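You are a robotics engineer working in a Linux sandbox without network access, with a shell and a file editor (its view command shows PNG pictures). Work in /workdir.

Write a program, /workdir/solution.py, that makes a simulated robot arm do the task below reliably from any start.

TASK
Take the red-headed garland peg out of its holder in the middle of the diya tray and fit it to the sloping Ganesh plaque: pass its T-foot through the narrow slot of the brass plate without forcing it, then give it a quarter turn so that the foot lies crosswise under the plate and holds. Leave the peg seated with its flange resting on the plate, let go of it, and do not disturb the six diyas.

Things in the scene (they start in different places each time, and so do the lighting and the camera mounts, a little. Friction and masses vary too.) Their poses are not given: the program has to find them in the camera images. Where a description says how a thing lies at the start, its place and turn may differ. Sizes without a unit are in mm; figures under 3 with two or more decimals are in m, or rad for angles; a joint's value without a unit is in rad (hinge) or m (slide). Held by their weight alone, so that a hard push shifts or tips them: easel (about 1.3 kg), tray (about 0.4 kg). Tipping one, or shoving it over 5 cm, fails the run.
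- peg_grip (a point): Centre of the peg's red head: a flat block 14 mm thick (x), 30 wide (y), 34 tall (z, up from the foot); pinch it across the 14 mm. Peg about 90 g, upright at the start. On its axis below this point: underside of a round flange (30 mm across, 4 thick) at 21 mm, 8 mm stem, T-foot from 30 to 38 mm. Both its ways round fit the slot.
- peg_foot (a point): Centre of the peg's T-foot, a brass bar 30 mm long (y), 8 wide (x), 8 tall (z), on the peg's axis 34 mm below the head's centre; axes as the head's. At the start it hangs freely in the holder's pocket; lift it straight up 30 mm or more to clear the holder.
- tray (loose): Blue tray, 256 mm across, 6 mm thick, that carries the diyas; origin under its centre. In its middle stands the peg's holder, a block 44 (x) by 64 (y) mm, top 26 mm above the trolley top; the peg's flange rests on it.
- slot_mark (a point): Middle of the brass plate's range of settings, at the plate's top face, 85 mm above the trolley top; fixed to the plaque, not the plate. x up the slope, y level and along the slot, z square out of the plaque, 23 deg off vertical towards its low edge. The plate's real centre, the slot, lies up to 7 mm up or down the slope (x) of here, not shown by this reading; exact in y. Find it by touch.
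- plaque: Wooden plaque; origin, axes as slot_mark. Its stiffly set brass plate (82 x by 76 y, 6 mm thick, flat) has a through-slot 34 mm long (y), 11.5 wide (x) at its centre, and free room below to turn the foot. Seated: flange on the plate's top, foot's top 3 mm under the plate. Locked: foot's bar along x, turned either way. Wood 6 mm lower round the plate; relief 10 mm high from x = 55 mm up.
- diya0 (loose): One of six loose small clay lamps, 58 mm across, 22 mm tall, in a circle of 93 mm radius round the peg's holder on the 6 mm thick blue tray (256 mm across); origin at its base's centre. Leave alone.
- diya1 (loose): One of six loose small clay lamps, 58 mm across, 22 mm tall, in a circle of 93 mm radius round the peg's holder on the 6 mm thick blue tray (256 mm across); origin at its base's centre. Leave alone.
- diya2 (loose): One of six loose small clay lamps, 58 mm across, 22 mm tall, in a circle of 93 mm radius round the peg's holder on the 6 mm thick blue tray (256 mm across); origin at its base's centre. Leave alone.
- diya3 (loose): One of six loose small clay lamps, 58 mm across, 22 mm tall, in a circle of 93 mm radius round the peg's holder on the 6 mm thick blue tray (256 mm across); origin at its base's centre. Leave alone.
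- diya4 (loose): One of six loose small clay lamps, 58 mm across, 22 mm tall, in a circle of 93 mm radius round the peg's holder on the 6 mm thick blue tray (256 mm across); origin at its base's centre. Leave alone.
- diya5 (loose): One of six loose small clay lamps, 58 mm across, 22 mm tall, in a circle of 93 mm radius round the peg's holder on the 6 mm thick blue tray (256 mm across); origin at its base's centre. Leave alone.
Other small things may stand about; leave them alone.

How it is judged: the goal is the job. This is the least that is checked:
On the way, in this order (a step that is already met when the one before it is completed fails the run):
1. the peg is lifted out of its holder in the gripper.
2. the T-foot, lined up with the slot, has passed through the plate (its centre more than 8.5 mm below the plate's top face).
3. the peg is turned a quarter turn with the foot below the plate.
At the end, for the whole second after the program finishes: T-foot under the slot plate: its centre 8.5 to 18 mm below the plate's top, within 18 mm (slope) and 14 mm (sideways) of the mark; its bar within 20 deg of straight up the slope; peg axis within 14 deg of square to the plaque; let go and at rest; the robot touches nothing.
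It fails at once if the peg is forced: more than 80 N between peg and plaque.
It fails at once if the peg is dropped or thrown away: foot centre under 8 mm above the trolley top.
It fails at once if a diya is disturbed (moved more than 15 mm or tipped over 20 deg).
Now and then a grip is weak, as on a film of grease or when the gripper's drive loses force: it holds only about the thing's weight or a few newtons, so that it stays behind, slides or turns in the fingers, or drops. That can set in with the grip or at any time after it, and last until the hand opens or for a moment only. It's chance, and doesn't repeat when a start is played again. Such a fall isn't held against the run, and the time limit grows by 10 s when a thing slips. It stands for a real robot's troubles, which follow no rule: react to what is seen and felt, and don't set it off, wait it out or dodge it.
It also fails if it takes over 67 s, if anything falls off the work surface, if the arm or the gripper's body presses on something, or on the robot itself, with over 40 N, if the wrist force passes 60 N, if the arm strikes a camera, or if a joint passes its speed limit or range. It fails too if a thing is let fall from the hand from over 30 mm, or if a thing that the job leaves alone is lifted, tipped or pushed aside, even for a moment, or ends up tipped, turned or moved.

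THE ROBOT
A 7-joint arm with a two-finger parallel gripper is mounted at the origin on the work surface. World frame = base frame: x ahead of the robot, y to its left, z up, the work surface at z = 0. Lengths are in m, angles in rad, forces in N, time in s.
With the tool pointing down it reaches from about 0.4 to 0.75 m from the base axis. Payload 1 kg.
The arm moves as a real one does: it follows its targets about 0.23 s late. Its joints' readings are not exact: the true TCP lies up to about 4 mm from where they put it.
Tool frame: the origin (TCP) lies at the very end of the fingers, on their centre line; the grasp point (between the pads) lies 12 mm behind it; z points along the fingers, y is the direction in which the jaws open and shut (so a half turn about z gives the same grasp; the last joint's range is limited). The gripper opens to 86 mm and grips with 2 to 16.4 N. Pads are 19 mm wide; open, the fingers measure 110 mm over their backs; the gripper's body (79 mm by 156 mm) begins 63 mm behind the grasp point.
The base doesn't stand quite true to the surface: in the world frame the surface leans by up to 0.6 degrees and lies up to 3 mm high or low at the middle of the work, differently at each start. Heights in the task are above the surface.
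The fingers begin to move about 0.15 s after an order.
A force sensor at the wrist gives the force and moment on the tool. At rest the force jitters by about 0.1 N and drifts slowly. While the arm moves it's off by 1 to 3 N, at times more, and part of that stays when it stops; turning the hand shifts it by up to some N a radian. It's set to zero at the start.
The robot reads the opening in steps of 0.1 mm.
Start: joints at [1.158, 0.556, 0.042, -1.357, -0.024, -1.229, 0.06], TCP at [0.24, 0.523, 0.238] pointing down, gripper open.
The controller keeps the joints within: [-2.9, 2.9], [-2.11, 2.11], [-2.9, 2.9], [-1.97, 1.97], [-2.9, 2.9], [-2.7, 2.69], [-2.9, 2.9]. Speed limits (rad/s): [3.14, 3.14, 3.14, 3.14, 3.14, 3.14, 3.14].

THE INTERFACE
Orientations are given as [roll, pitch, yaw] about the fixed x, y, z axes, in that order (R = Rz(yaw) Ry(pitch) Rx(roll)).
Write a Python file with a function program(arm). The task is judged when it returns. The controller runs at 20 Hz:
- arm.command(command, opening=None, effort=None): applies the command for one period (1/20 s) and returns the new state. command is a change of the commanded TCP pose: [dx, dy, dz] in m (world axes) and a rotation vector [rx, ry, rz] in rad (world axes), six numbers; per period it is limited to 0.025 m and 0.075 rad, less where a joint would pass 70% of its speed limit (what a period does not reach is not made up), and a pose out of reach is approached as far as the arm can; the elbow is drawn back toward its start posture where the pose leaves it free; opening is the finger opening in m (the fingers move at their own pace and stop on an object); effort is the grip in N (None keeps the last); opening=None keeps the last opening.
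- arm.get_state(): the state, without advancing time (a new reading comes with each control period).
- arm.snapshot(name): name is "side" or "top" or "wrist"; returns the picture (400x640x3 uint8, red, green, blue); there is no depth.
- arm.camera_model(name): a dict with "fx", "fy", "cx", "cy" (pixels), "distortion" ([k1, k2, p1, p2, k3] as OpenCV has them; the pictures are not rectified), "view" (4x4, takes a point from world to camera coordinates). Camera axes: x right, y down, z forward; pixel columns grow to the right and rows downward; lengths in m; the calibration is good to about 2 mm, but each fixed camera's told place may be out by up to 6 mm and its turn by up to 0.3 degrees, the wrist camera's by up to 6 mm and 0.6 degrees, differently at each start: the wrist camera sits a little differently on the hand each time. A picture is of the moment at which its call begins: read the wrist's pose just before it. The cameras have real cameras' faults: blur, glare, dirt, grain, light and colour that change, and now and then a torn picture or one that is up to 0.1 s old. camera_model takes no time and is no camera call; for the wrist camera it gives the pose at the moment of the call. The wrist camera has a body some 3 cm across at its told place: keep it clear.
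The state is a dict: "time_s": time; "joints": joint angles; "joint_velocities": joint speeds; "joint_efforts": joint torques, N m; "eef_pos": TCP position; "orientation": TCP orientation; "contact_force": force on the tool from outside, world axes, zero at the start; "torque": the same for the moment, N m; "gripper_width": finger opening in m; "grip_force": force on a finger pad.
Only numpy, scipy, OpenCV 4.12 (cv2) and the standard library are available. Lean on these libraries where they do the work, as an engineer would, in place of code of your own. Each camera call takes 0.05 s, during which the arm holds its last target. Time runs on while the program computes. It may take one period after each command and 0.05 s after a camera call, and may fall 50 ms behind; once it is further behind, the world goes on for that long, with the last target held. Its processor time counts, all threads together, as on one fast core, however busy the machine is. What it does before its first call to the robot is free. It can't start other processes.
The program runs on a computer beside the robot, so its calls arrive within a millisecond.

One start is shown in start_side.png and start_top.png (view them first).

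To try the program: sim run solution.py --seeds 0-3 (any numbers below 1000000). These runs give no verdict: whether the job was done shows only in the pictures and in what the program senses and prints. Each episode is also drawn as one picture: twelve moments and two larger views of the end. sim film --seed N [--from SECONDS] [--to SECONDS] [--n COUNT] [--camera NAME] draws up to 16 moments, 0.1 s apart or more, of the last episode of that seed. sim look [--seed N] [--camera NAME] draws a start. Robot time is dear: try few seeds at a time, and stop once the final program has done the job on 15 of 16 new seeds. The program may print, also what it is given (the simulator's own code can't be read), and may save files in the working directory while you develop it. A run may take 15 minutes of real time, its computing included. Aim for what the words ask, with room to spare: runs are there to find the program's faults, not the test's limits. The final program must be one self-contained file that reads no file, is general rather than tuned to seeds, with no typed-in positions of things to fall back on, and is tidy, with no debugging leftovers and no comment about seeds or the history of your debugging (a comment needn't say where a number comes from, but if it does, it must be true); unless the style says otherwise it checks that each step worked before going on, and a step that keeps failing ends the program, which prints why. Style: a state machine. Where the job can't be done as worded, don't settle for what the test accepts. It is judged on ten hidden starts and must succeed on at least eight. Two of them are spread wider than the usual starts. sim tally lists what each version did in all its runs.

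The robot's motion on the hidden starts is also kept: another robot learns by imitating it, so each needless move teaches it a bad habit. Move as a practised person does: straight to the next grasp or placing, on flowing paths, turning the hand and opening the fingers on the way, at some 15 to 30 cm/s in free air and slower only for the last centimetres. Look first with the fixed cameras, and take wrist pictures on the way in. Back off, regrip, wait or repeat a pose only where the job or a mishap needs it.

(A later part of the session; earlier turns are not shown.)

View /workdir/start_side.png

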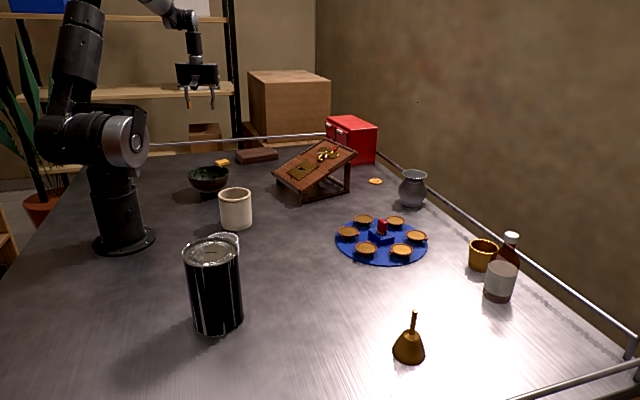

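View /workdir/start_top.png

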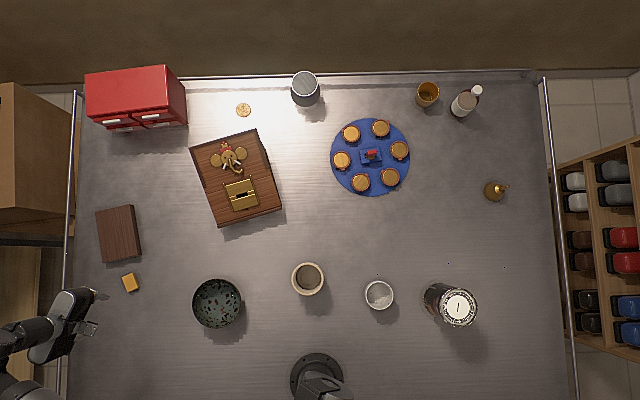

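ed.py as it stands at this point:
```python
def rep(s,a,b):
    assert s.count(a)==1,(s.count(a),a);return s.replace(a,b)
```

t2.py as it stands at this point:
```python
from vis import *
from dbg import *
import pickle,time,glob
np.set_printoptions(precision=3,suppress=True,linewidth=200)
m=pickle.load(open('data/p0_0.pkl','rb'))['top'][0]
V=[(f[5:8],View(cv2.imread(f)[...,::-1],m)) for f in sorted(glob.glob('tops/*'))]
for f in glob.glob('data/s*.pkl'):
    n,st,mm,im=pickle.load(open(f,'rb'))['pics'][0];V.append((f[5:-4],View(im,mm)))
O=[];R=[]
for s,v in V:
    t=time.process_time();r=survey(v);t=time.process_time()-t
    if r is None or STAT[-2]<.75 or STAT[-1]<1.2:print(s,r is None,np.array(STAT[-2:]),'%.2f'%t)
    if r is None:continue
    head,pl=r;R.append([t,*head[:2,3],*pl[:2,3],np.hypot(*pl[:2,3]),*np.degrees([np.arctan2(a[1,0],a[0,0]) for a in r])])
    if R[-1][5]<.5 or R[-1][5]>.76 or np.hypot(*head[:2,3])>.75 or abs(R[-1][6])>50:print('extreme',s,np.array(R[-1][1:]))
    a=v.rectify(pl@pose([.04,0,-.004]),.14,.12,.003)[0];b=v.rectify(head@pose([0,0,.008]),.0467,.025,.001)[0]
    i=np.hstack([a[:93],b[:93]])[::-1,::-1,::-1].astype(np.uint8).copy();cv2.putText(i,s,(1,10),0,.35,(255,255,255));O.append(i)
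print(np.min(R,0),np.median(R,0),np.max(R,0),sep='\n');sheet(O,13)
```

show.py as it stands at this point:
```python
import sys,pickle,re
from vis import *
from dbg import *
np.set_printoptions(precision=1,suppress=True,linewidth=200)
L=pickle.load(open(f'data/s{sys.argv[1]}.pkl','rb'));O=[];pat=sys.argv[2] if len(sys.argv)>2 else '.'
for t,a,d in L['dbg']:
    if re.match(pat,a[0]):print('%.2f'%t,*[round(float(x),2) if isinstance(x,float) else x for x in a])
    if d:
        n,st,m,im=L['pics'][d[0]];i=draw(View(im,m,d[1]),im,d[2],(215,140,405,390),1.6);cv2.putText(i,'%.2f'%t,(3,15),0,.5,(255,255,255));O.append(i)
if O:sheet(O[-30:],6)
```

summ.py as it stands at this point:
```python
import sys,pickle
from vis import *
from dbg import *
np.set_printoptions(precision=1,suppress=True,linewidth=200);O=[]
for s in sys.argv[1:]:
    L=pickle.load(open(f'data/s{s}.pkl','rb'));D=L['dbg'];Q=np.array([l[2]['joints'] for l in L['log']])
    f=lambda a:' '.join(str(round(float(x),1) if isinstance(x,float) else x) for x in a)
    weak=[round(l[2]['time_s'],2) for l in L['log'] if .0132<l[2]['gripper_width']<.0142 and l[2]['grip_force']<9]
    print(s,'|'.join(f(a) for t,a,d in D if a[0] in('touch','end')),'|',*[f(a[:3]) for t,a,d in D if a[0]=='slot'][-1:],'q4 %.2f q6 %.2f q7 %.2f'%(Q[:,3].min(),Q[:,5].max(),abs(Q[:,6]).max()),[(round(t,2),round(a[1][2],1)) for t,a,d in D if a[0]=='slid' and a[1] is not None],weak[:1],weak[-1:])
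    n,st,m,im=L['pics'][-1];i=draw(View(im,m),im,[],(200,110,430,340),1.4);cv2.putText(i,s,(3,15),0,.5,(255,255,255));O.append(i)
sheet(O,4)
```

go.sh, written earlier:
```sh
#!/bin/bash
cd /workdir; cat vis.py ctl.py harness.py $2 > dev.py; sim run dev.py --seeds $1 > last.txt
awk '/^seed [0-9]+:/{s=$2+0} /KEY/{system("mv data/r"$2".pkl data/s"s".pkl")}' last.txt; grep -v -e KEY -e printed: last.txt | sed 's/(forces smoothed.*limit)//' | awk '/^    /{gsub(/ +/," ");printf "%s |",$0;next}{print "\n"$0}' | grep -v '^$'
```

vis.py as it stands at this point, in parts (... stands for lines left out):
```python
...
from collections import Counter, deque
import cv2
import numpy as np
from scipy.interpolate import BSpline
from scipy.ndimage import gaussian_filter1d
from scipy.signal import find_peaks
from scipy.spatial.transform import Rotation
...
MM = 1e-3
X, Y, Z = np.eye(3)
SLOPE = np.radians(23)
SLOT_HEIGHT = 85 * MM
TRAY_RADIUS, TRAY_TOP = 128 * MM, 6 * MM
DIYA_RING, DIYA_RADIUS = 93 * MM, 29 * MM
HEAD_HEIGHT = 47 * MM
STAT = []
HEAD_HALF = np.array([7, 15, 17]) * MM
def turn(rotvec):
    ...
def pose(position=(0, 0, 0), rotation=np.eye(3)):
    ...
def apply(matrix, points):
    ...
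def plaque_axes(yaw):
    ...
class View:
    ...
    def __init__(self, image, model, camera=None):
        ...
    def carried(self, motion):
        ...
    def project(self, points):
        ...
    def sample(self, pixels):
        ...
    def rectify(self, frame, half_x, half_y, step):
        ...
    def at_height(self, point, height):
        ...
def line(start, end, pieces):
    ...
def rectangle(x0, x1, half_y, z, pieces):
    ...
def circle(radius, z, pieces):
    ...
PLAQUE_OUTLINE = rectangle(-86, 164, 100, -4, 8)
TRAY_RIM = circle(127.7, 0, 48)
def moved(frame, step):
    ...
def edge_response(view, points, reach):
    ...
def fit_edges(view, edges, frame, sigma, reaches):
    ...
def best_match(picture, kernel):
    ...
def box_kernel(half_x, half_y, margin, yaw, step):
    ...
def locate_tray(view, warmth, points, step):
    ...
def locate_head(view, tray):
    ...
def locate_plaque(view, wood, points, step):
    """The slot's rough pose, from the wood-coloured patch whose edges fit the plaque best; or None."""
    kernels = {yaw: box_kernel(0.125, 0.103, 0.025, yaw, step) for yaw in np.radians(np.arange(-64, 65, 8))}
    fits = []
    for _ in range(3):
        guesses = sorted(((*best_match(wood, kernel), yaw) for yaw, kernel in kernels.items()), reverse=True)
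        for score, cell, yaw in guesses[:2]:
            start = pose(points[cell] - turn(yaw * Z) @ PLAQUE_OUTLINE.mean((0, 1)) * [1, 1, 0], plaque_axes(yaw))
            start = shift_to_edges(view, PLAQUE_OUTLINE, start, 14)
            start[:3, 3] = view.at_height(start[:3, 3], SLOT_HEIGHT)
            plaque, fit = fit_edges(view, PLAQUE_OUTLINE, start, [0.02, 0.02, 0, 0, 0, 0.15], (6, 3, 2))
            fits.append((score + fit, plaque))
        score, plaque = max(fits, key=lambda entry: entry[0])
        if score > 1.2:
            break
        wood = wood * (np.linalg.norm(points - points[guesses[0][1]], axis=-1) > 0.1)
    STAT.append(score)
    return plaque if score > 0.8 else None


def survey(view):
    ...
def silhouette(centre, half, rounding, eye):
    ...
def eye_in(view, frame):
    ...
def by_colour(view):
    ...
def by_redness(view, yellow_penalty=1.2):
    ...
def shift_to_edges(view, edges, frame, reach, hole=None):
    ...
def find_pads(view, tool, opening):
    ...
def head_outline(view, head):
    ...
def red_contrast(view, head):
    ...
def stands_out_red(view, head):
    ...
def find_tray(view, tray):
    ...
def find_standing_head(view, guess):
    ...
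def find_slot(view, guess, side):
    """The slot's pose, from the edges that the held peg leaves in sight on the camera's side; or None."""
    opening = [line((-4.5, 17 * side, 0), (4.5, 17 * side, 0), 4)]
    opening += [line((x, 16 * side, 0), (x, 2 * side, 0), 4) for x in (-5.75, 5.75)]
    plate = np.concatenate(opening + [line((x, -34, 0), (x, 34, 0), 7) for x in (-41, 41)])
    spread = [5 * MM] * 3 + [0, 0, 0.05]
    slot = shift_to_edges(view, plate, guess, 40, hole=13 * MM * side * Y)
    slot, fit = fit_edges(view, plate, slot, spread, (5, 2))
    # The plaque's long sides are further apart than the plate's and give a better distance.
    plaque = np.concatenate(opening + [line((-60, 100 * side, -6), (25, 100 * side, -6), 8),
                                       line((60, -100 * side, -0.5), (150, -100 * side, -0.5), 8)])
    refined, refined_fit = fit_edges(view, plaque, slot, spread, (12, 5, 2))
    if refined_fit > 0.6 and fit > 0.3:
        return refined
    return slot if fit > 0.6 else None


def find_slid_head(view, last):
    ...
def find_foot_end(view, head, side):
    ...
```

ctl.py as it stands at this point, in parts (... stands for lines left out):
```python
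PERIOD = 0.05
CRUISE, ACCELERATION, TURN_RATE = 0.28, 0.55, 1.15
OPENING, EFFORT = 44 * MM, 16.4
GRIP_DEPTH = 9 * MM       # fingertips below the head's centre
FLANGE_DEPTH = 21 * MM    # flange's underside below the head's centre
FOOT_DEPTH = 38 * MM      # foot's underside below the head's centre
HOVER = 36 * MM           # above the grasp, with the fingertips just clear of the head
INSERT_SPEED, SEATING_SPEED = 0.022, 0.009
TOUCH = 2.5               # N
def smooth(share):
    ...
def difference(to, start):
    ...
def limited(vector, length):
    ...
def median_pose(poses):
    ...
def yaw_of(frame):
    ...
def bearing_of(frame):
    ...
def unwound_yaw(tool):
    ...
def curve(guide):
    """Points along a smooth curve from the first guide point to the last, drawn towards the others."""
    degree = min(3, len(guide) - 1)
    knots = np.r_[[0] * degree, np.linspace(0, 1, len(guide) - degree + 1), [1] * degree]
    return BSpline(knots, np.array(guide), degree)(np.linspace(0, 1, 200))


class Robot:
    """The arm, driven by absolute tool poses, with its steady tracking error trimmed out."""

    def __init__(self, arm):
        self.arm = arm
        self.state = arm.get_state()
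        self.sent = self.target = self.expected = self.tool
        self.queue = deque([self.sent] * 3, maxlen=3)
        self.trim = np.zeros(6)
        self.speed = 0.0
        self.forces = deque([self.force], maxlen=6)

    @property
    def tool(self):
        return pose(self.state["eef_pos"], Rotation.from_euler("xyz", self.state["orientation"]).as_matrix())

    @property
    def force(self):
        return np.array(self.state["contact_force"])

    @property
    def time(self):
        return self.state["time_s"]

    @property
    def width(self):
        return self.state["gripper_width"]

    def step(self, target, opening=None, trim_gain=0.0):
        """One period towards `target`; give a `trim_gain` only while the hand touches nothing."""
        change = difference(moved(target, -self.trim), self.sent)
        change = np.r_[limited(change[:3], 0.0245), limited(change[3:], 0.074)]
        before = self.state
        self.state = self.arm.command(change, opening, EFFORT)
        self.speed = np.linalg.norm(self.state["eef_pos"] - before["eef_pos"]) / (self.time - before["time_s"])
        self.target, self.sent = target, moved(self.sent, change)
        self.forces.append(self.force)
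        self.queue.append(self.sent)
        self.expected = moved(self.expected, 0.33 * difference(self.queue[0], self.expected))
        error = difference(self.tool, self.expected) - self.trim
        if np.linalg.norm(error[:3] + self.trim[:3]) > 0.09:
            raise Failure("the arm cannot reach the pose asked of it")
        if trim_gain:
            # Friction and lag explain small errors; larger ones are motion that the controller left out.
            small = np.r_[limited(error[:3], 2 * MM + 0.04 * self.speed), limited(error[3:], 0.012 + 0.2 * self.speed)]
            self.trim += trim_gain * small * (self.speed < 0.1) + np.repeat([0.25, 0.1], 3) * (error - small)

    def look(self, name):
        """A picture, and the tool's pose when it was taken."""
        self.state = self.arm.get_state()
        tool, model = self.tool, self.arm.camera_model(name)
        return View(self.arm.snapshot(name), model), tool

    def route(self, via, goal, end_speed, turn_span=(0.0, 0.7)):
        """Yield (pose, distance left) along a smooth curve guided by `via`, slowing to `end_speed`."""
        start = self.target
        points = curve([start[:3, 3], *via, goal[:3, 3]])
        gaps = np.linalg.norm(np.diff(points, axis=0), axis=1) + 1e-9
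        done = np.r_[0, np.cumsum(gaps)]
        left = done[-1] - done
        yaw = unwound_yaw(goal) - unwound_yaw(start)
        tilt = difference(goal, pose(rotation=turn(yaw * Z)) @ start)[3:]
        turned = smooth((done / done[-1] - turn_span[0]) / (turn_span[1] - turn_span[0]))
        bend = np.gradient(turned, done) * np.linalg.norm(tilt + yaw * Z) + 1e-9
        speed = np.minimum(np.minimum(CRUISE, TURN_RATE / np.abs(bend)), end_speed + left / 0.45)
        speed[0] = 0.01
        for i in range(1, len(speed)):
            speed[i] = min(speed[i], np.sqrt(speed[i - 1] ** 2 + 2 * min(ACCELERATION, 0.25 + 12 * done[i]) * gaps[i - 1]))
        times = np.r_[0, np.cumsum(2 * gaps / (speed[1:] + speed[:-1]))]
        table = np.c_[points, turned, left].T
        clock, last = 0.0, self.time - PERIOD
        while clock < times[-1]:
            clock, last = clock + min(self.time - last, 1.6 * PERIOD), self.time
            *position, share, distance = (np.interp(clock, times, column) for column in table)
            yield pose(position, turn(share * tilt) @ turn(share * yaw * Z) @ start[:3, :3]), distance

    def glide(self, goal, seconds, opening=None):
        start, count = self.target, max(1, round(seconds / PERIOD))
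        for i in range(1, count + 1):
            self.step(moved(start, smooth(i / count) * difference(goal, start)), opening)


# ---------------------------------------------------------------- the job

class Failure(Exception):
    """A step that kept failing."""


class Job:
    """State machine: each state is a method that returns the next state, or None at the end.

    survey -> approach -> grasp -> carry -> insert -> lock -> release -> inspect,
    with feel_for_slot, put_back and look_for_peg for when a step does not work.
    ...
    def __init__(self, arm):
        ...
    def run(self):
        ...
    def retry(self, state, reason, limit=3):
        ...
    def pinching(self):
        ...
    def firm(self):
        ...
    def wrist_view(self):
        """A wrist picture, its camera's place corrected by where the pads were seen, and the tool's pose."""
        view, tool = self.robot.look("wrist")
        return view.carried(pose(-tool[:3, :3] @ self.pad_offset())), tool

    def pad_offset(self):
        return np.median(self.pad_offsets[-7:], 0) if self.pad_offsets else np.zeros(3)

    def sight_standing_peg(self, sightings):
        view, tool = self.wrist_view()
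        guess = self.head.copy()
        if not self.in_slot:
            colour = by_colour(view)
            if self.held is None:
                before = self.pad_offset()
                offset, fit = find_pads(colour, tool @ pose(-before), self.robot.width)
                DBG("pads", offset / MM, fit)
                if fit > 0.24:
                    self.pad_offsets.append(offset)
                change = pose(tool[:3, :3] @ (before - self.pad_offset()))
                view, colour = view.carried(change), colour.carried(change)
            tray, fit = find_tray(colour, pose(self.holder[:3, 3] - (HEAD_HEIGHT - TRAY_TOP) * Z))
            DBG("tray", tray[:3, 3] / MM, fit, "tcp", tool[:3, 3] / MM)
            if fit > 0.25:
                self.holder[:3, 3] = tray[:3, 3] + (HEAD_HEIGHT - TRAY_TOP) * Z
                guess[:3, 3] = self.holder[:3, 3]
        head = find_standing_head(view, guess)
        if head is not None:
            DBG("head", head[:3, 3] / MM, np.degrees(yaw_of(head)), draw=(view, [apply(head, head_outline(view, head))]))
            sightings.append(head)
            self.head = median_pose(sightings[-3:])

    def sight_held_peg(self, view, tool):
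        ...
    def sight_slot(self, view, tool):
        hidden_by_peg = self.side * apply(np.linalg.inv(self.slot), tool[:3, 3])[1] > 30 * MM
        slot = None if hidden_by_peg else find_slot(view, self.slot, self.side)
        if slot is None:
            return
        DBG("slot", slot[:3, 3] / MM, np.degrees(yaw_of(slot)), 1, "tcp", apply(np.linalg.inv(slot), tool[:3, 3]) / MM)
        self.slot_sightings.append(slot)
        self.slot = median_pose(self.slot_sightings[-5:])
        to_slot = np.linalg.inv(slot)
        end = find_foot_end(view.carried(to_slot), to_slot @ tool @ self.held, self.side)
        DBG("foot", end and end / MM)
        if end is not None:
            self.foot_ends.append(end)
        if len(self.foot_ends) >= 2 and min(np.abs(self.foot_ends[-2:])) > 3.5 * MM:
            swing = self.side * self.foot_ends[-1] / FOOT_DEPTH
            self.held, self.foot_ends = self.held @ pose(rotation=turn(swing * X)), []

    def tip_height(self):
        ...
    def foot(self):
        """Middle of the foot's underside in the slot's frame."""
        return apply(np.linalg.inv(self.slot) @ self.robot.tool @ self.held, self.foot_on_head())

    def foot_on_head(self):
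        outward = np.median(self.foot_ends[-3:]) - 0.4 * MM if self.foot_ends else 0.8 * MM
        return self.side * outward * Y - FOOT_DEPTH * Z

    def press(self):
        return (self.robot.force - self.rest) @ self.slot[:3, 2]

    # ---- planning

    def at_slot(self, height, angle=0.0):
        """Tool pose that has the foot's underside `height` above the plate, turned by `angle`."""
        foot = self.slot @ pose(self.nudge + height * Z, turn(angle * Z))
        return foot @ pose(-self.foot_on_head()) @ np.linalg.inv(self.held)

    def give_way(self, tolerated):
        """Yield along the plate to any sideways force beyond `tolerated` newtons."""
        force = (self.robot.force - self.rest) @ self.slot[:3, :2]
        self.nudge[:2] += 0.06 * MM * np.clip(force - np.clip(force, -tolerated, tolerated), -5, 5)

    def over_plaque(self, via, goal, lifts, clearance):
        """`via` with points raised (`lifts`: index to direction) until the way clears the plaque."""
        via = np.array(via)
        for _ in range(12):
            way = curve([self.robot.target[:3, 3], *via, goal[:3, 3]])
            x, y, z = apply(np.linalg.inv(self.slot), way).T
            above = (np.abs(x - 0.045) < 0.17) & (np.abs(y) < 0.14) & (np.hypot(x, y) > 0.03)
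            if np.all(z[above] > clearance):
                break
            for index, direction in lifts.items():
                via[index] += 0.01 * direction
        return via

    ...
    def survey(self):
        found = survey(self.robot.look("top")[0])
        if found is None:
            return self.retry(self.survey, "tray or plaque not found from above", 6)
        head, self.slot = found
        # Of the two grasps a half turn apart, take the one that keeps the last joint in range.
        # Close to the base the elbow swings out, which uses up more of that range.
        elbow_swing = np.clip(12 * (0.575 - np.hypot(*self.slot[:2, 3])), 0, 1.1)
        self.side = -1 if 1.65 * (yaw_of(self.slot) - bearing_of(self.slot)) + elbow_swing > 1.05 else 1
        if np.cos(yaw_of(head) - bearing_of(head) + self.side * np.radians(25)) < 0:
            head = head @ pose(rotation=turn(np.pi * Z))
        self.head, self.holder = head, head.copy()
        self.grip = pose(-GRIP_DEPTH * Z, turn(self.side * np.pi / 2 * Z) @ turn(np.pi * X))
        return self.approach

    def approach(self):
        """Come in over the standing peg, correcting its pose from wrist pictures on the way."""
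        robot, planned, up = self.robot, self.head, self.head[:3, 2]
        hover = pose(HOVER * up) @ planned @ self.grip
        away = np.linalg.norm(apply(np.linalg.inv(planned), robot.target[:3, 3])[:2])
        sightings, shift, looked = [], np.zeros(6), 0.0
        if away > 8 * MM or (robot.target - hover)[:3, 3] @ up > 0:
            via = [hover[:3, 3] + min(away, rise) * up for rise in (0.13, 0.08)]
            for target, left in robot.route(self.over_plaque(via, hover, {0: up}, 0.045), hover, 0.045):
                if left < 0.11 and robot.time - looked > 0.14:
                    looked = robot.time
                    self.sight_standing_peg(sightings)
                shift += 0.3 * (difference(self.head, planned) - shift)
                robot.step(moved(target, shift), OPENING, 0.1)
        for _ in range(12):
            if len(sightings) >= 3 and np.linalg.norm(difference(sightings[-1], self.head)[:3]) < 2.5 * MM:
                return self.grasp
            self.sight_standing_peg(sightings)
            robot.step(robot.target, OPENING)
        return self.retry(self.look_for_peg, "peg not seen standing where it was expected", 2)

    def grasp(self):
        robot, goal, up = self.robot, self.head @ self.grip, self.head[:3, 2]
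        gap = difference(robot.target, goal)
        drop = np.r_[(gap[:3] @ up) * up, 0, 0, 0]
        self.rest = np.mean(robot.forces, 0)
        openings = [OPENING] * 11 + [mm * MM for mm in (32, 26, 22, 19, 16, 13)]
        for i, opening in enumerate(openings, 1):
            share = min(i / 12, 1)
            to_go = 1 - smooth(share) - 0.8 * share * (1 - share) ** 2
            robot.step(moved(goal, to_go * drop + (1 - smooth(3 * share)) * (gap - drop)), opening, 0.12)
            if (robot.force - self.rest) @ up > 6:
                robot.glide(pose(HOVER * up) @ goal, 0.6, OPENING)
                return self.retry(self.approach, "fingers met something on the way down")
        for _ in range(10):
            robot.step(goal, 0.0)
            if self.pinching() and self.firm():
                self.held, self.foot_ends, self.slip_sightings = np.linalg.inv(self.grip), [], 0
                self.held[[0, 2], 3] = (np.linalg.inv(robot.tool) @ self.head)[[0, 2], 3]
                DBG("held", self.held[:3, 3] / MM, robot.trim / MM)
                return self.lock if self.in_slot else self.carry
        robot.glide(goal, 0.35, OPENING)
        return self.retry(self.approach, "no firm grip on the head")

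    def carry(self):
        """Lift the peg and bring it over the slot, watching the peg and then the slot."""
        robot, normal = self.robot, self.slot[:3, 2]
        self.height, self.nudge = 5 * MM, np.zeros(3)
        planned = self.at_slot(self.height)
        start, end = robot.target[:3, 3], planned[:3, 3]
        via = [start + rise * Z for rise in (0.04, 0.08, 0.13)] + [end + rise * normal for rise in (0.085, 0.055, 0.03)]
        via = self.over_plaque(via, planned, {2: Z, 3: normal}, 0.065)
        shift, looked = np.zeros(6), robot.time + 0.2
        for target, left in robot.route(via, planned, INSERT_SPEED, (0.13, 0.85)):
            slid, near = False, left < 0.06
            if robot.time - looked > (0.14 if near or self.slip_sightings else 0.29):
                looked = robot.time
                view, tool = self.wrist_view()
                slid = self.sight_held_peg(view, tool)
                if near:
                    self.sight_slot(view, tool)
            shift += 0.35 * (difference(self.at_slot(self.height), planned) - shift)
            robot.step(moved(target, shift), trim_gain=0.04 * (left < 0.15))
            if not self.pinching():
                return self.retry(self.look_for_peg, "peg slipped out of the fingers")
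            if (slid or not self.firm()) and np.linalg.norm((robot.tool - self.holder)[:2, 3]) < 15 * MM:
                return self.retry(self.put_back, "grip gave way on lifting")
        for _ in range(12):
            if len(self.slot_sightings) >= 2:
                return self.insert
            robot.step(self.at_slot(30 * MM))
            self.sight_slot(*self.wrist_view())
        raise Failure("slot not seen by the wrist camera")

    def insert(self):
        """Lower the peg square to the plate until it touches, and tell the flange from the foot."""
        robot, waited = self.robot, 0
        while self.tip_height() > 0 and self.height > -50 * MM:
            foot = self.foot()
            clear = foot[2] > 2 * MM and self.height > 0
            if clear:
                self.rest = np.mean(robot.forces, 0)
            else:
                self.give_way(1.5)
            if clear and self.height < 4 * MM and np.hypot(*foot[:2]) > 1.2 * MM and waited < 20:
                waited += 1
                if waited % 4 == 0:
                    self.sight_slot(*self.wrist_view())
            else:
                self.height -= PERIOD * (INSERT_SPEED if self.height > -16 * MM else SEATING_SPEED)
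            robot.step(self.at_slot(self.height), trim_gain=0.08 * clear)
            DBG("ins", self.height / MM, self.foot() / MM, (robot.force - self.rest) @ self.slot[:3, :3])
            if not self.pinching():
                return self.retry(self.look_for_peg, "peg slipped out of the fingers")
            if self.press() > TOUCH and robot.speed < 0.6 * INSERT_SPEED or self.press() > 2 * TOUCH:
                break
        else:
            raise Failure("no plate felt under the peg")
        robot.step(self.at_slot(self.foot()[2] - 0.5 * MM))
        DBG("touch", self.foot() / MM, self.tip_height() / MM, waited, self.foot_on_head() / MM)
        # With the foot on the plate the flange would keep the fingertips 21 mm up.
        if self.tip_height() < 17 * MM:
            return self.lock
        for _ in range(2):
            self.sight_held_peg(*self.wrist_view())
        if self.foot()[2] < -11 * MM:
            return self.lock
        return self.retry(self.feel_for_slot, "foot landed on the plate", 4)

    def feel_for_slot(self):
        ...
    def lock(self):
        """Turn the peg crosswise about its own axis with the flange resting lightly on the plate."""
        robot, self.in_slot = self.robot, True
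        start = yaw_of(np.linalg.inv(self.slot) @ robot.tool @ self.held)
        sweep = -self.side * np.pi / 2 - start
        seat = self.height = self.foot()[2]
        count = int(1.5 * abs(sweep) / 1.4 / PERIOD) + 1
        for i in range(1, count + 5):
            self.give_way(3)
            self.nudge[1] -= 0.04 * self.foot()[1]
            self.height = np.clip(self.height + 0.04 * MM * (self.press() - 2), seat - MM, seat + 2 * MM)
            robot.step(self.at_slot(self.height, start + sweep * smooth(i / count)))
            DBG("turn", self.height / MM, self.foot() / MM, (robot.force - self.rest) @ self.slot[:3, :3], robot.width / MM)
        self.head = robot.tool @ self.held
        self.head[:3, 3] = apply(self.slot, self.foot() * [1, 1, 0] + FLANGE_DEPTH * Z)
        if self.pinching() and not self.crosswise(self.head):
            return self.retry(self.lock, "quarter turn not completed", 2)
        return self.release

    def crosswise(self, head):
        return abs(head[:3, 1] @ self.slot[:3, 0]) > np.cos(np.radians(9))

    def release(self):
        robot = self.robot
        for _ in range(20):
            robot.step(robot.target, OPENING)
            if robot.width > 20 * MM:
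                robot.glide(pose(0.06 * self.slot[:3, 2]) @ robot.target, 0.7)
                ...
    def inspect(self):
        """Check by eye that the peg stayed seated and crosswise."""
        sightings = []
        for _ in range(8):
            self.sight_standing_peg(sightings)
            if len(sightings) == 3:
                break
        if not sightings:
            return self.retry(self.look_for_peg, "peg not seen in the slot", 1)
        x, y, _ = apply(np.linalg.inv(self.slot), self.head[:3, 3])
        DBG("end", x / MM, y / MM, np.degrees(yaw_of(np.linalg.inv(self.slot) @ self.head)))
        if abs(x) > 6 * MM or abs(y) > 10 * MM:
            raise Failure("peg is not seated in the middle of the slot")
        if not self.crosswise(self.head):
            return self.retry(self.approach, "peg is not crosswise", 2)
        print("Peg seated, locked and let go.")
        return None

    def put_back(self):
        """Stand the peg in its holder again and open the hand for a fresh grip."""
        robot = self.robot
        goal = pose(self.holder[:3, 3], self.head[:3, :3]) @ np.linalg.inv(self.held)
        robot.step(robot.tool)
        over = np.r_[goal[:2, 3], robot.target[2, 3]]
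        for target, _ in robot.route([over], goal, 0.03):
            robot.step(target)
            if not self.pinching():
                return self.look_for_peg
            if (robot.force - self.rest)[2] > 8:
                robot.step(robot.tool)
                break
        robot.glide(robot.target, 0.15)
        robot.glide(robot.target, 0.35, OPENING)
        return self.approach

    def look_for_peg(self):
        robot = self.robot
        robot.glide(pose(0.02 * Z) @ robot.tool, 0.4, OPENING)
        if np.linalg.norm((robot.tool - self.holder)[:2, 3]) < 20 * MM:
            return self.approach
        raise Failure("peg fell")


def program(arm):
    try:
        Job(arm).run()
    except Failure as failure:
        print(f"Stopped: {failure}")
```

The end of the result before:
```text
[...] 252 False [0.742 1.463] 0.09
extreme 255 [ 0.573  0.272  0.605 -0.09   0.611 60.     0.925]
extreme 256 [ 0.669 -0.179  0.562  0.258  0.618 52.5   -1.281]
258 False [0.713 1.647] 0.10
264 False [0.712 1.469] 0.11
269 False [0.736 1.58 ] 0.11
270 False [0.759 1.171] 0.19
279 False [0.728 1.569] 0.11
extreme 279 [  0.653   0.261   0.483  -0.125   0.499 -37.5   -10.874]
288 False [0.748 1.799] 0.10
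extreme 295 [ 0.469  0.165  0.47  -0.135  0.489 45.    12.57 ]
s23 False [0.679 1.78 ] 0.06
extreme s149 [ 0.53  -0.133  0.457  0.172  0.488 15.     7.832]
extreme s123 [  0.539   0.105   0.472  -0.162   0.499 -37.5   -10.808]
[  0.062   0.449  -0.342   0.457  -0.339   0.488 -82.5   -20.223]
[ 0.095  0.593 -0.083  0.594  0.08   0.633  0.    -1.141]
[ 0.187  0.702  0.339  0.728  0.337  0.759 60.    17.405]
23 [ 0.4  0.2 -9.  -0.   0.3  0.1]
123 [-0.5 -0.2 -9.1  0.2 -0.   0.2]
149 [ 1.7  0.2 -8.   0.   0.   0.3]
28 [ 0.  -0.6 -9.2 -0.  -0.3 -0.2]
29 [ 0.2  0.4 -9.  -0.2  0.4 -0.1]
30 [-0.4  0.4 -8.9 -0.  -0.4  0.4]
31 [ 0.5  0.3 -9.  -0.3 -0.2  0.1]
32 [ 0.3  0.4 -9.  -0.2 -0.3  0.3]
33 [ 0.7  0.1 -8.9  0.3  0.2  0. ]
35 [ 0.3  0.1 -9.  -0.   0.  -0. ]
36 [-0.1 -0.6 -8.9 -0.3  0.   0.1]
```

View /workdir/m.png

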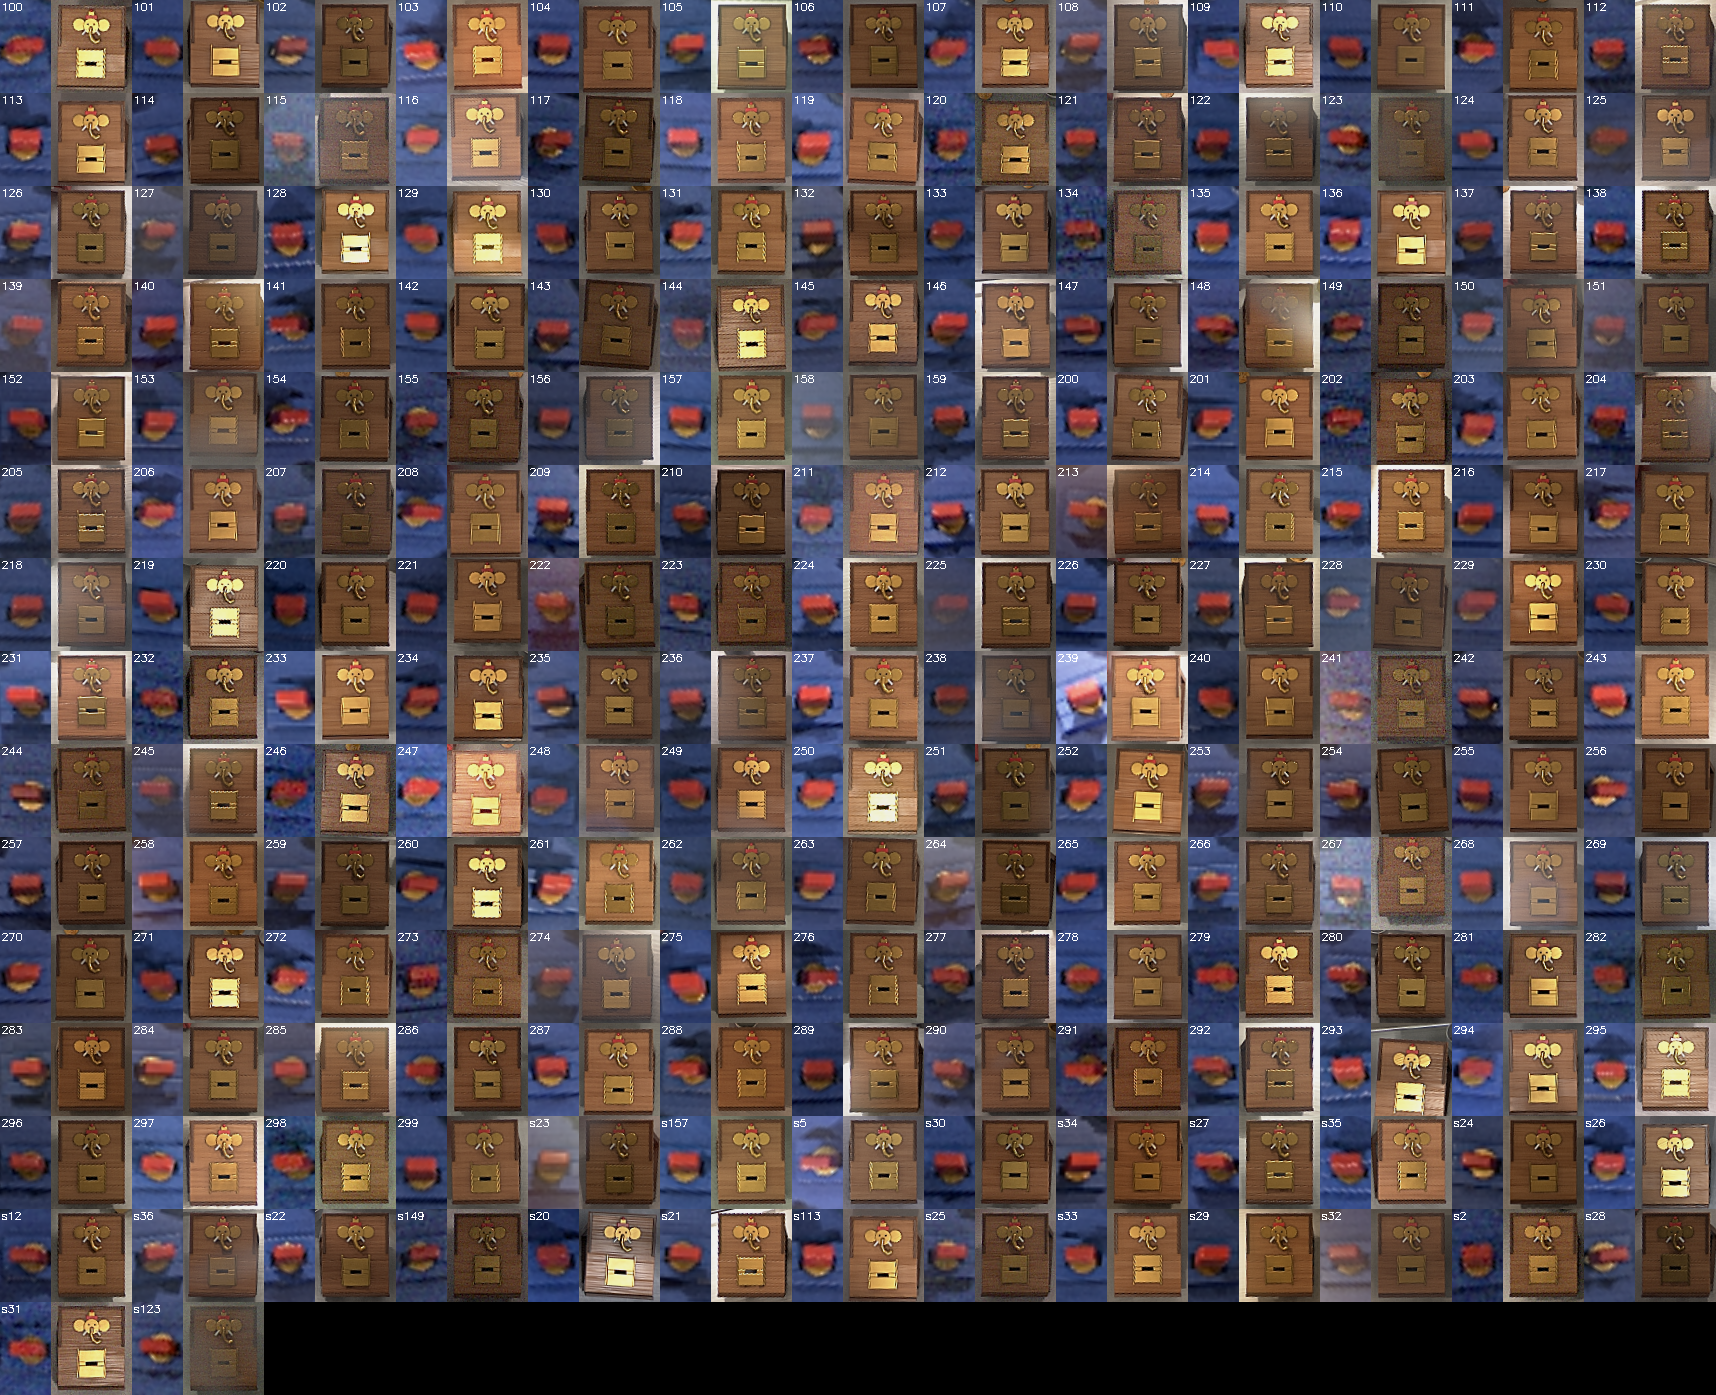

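```bash
cd /workdir; python3 - <<'E'
from ed import rep
s=open('vis.py').read()
s=rep(s,"PLAQUE_OUTLINE, start, 14)","PLAQUE_OUTLINE, start, 6)")
s=rep(s,"guess, 40, hole","guess, 46, hole")
open('vis.py','w').write(s)

s=open('ctl.py').read()
# standing peg
s=rep(s,'''    def sight_standing_peg(self, sightings):
        view, tool = self.wrist_view()
        guess = self.head.copy()
''','''    def sight_standing_peg(self, sightings, twist=0.0):
        """Look for the peg in the holder or the slot, turned by `twist` from what is expected."""
        view, tool = self.wrist_view()
        guess = self.head @ pose(rotation=turn(twist * Z))
''')
s=rep(s,'''                guess[:3, 3] = self.holder[:3, 3]
''','''                guess[:3, 3] = self.holder[:3, 3]
            if twist:
                guess = self.within_wrist_range(guess)
''')
s=rep(s,'''        bearing_of(head) XX''' if False else '''        if np.cos(yaw_of(head) - bearing_of(head) + self.side * np.radians(25)) < 0:
            head = head @ pose(rotation=turn(np.pi * Z))
        self.head, self.holder = head, head.copy()
''','''        self.head, self.holder = self.within_wrist_range(head), head.copy()
''')
s=rep(s,"    def give_way(self",'''    def within_wrist_range(self, head):
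        """The head's pose, or its twin a half turn round, whichever the last joint reaches more easily."""
        easy = np.cos(yaw_of(head) - bearing_of(head) + self.side * np.radians(25)) > 0
        return head if easy else head @ pose(rotation=turn(np.pi * Z))

    def give_way(self''')
a=s.index("        for _ in range(12):\n            if len(sightings) >= 3");b=s.index("    def grasp")
s=s[:a]+'''        for twist in np.radians([0, 0, 0, 30, -30, 60, -60, 90] * 2):
            if len(sightings) >= 3 and np.linalg.norm(difference(sightings[-1], self.head)[:3]) < 2.5 * MM:
                gap = difference(self.head @ self.grip, robot.target)
                if np.linalg.norm(np.cross(gap[:3], up)) > 8 * MM or np.linalg.norm(gap[3:]) > 0.2:
                    robot.glide(pose(HOVER * up) @ self.head @ self.grip, 0.5 + np.linalg.norm(gap[3:]))
                return self.grasp
            self.sight_standing_peg(sightings, 0.0 if sightings else twist)
            robot.step(robot.target, OPENING)
        raise Failure("peg not seen standing where it should be")

'''+s[b:]
s=rep(s,'''        openings = [OPENING] * 11 + [mm * MM for mm in (32, 26, 22, 19, 16, 13)]
''','''        count = 12 if np.linalg.norm(drop) > 10 * MM else 5
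        openings = [OPENING] * (count - 1) + [mm * MM for mm in (32, 26, 22, 19, 16, 13)]
''')
s=rep(s,"min(i / 12, 1)","min(i / count, 1)")
# slot sightings
s=rep(s,'''        self.slot_sightings.append(slot)
        self.slot = median_pose(self.slot_sightings[-5:])
        to_slot = np.linalg.inv(slot)
''','''        self.slot_sightings.append(slot)
        self.slot = median_pose(self.slot_sightings[-7:])
        to_slot = np.linalg.inv(self.slot)
''')
a=s.index("        for _ in range(12):\n            if len(self.slot_sightings)");b=s.index("    def insert")
s=s[:a]+'''            if left < 0.015 and len(self.slot_sightings) < 2:
                return self.look_for_slot
        return self.insert

    def look_for_slot(self):
        """Hold the peg high enough to see the whole plate, then come down to it."""
        self.robot.glide(pose(-self.side * 0.02 * self.slot[:3, 1]) @ self.at_slot(0.07), 0.8)
        for _ in range(20):
            self.sight_slot(*self.wrist_view())
            if len(self.slot_sightings) >= 5:
                self.robot.glide(self.at_slot(self.height), 1.2)
                return self.insert
        raise Failure("slot not seen by the wrist camera")

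'''+s[b:]
s=rep(s,"> 1.2 * MM and waited < 20","> 1.3 * MM and waited < 20")
s=rep(s,'''        for _ in range(2):
            self.sight_held_peg(*self.wrist_view())
        if self.foot()[2] < -11 * MM:
            return self.lock
''','''        for _ in range(2):
            self.sight_held_peg(*self.wrist_view())
        if -23 * MM < self.foot()[2] < -12 * MM:
            return self.lock
''')
s=rep(s,'''        self.head = robot.tool @ self.held
        self.head[:3, 3] = apply(self.slot, self.foot() * [1, 1, 0] + FLANGE_DEPTH * Z)
''','''        self.head = self.seated_head()
''')
s=rep(s,"        start = yaw_of(np.linalg.inv(self.slot) @ robot.tool @ self.held)\n","        start = self.angle_in_slot()\n")
s=rep(s,'''    def crosswise(self, head):
        return abs(head[:3, 1] @ self.slot[:3, 0]) > np.cos(np.radians(9))

''','')
s=rep(s,"    def press(self):",'''    def angle_in_slot(self):
        return yaw_of(np.linalg.inv(self.slot) @ self.robot.tool @ self.held)

    def seated_head(self):
        """The head's pose if the peg were seated in the slot, turned as the hand has it."""
        return self.slot @ pose(FLANGE_DEPTH * Z, turn(self.angle_in_slot() * Z))

    def crosswise(self, head):
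        return abs(head[:3, 1] @ self.slot[:3, 0]) > np.cos(np.radians(10))

    def over_holder(self):
        return np.linalg.norm((self.robot.tool - self.holder)[:2, 3]) < 15 * MM

    def press(self):''')
s=rep(s,"and np.linalg.norm((robot.tool - self.holder)[:2, 3]) < 15 * MM:","and self.over_holder():")
s=rep(s,'''            return self.retry(self.look_for_peg, "peg not seen in the slot", 1)''','''            raise Failure("peg turned and let go, but the wrist camera cannot confirm it")''')
a=s.index("        robot.step(robot.tool)\n        over =");b=s.index("def program")
s=s[:a]+'''        robot.glide(robot.tool, 0.15)
        over = np.r_[goal[:2, 3], robot.target[2, 3]]
        for target, _ in robot.route([over], goal, 0.03):
            robot.step(target)
            if not self.pinching():
                return self.look_for_peg
            if (robot.force - self.rest)[2] > 8:
                robot.step(robot.tool)
                break
        for _ in range(3):
            self.sight_held_peg(*self.wrist_view())
        if (robot.tool @ self.held - self.holder)[2, 3] > 12 * MM:
            return self.retry(self.carry, "foot missed the holder's pocket", 2)
        robot.glide(robot.target, 0.35, OPENING)
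        return self.approach

    def look_for_peg(self):
        """After losing the peg, take it up again if it stayed in the holder or sank into the slot."""
        robot = self.robot
        over_slot = np.linalg.norm(self.foot()[:2]) < 10 * MM
        over_holder = self.over_holder()
        robot.glide(robot.tool @ pose(-0.02 * Z), 0.4, OPENING)
        if over_slot:
            self.in_slot, self.head = True, self.seated_head()
        elif not over_holder:
            raise Failure("peg fell on the way and is in neither the holder nor the slot")
        return self.approach


'''+s[b:]
s=s.replace("with feel_for_slot, put_back and look_for_peg for when a step does not work.","with look_for_slot, feel_for_slot, put_back and look_for_peg for when a step does not work.")
open('ctl.py','w').write(s)
E
python3 t2.py | grep -v extreme | awk '$2=="True"||/^293|^202/'; cp m.png m1.png
cat > inj.py <<'E'

_cmd=_Rec.command;_S={'n':0,'job':None};_init=Job.__init__
def _i(self,arm):_init(self,arm);_S['job']=self
Job.__init__=_i
def _c(s,c,opening=None,effort=None):
    j=_S['job']
    if j.held is not None and _S['n']<len(SEQ) and (_S['n'] or WHEN(j)):
        opening=SEQ[_S['n']];_S['n']+=1
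    return _cmd(s,c,opening,effort)
_Rec.command=_c
E
(echo "SEQ=[.02]*5+[0.];WHEN=lambda j:j.robot.target[2,3]>j.head[2,3]-.004
_f=Job.firm;_p=Job.pinching
Job.firm=lambda j:True;Job.pinching=lambda j:j.robot.width>.0115 if j.held is not None and _S['n'] and not j.attempts else _p(j)"; cat inj.py) > i1.py
(echo "SEQ=[.0145,0.];WHEN=lambda j:not j.over_holder()"; cat inj.py) > i2.py
echo "_fs=find_slot
def find_slot(v,g,s):
    r=_fs(v,g,s);return None if r is None else r@pose([.004,-.003,0])
find_foot_end=lambda *a:None" > i3.py
./go.sh 34 i1.py | grep -v drawn; ./go.sh 33 i2.py| grep -v drawn; ./go.sh 239 i3.py| grep -v drawn; python3 show.py 33 slid; cp m.png m0.png; python3 summ.py 34 33 239
```

View /workdir/m0.png

```text
293 False [0.752 1.196] 0.11
seed 34: ran (18.3 s)
  peaks : {'wrist_N': 5.15, 'joint_speed': 0.33}
 0.0 s survey | 0.0 s approach | 4.2 s grasp | 5.2 s carry | peg slipped out of the fingers | 6.0 s look_for_peg | 6.3 s approach | 7.1 s grasp | 8.1 s carry | 11.8 s insert | 14.0 s lock | 15.9 s release | 16.9 s inspect | Peg seated, locked and let go. |
1 run
seed 33: ran (17.75 s)
  peaks : {'wrist_N': 14.04, 'joint_speed': 0.35}
 0.0 s survey | 0.0 s approach | 3.1 s grasp | 4.2 s carry | 7.0 s insert | foot landed on the plate | 8.2 s feel_for_slot | 12.2 s insert | 13.2 s lock | 15.1 s release | 16.1 s inspect | Peg seated, locked and let go. |
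1 run
seed 239: ran (20.55 s)
  peaks : {'wrist_N': 12.67, 'joint_speed': 0.22}
 0.0 s survey | 0.0 s approach | 4.4 s grasp | 5.5 s carry | 9.4 s insert | foot landed on the plate | 10.4 s feel_for_slot | Stopped: slot not found by touch |
1 run
4.70 slid None
5.00 slid None
5.30 slid None
5.60 slid [ 0.5 -0.   8.3]
5.75 slid [0.7 0.  8.7]
5.90 slid None
6.05 slid None
6.20 slid None
6.35 slid None
6.50 slid None
6.65 slid None
6.80 slid None
6.95 slid None
8.25 slid None
8.30 slid None
13.15 slid None
13.20 slid None
34 touch [ -0.1   0.1 -19.2] 10.4 11 [  0.    0.1 -38. ]|end -0.9 0.3 -90.7 | slot [630.4 219.   84. ] 4.9 q4 -1.77 q6 -0.40 q7 1.93 [(5.75, np.float64(3.1)), (5.9, np.float64(14.9))] [] []
33 touch [ 1.  -0.5  0.2] 47.0 10 [ -0.   -2.6 -38. ]|touch [  1.4   5.7 -16.1] 30.7 0 [ -0.   -2.6 -38. ]|end 2.4 -0.8 -97.4 | slot [ 617.8 -165.9   85.1] -8.7 q4 -1.75 q6 -0.40 q7 1.79 [(5.6, np.float64(8.3)), (5.75, np.float64(8.7))] [] []
239 touch [0.8 0.7 1. ] 30.6 8 [  0.    0.8 -38. ] | slot [644.  231.5  88.8] -2.5 q4 -1.79 q6 -0.48 q7 1.03 [] [] []
```

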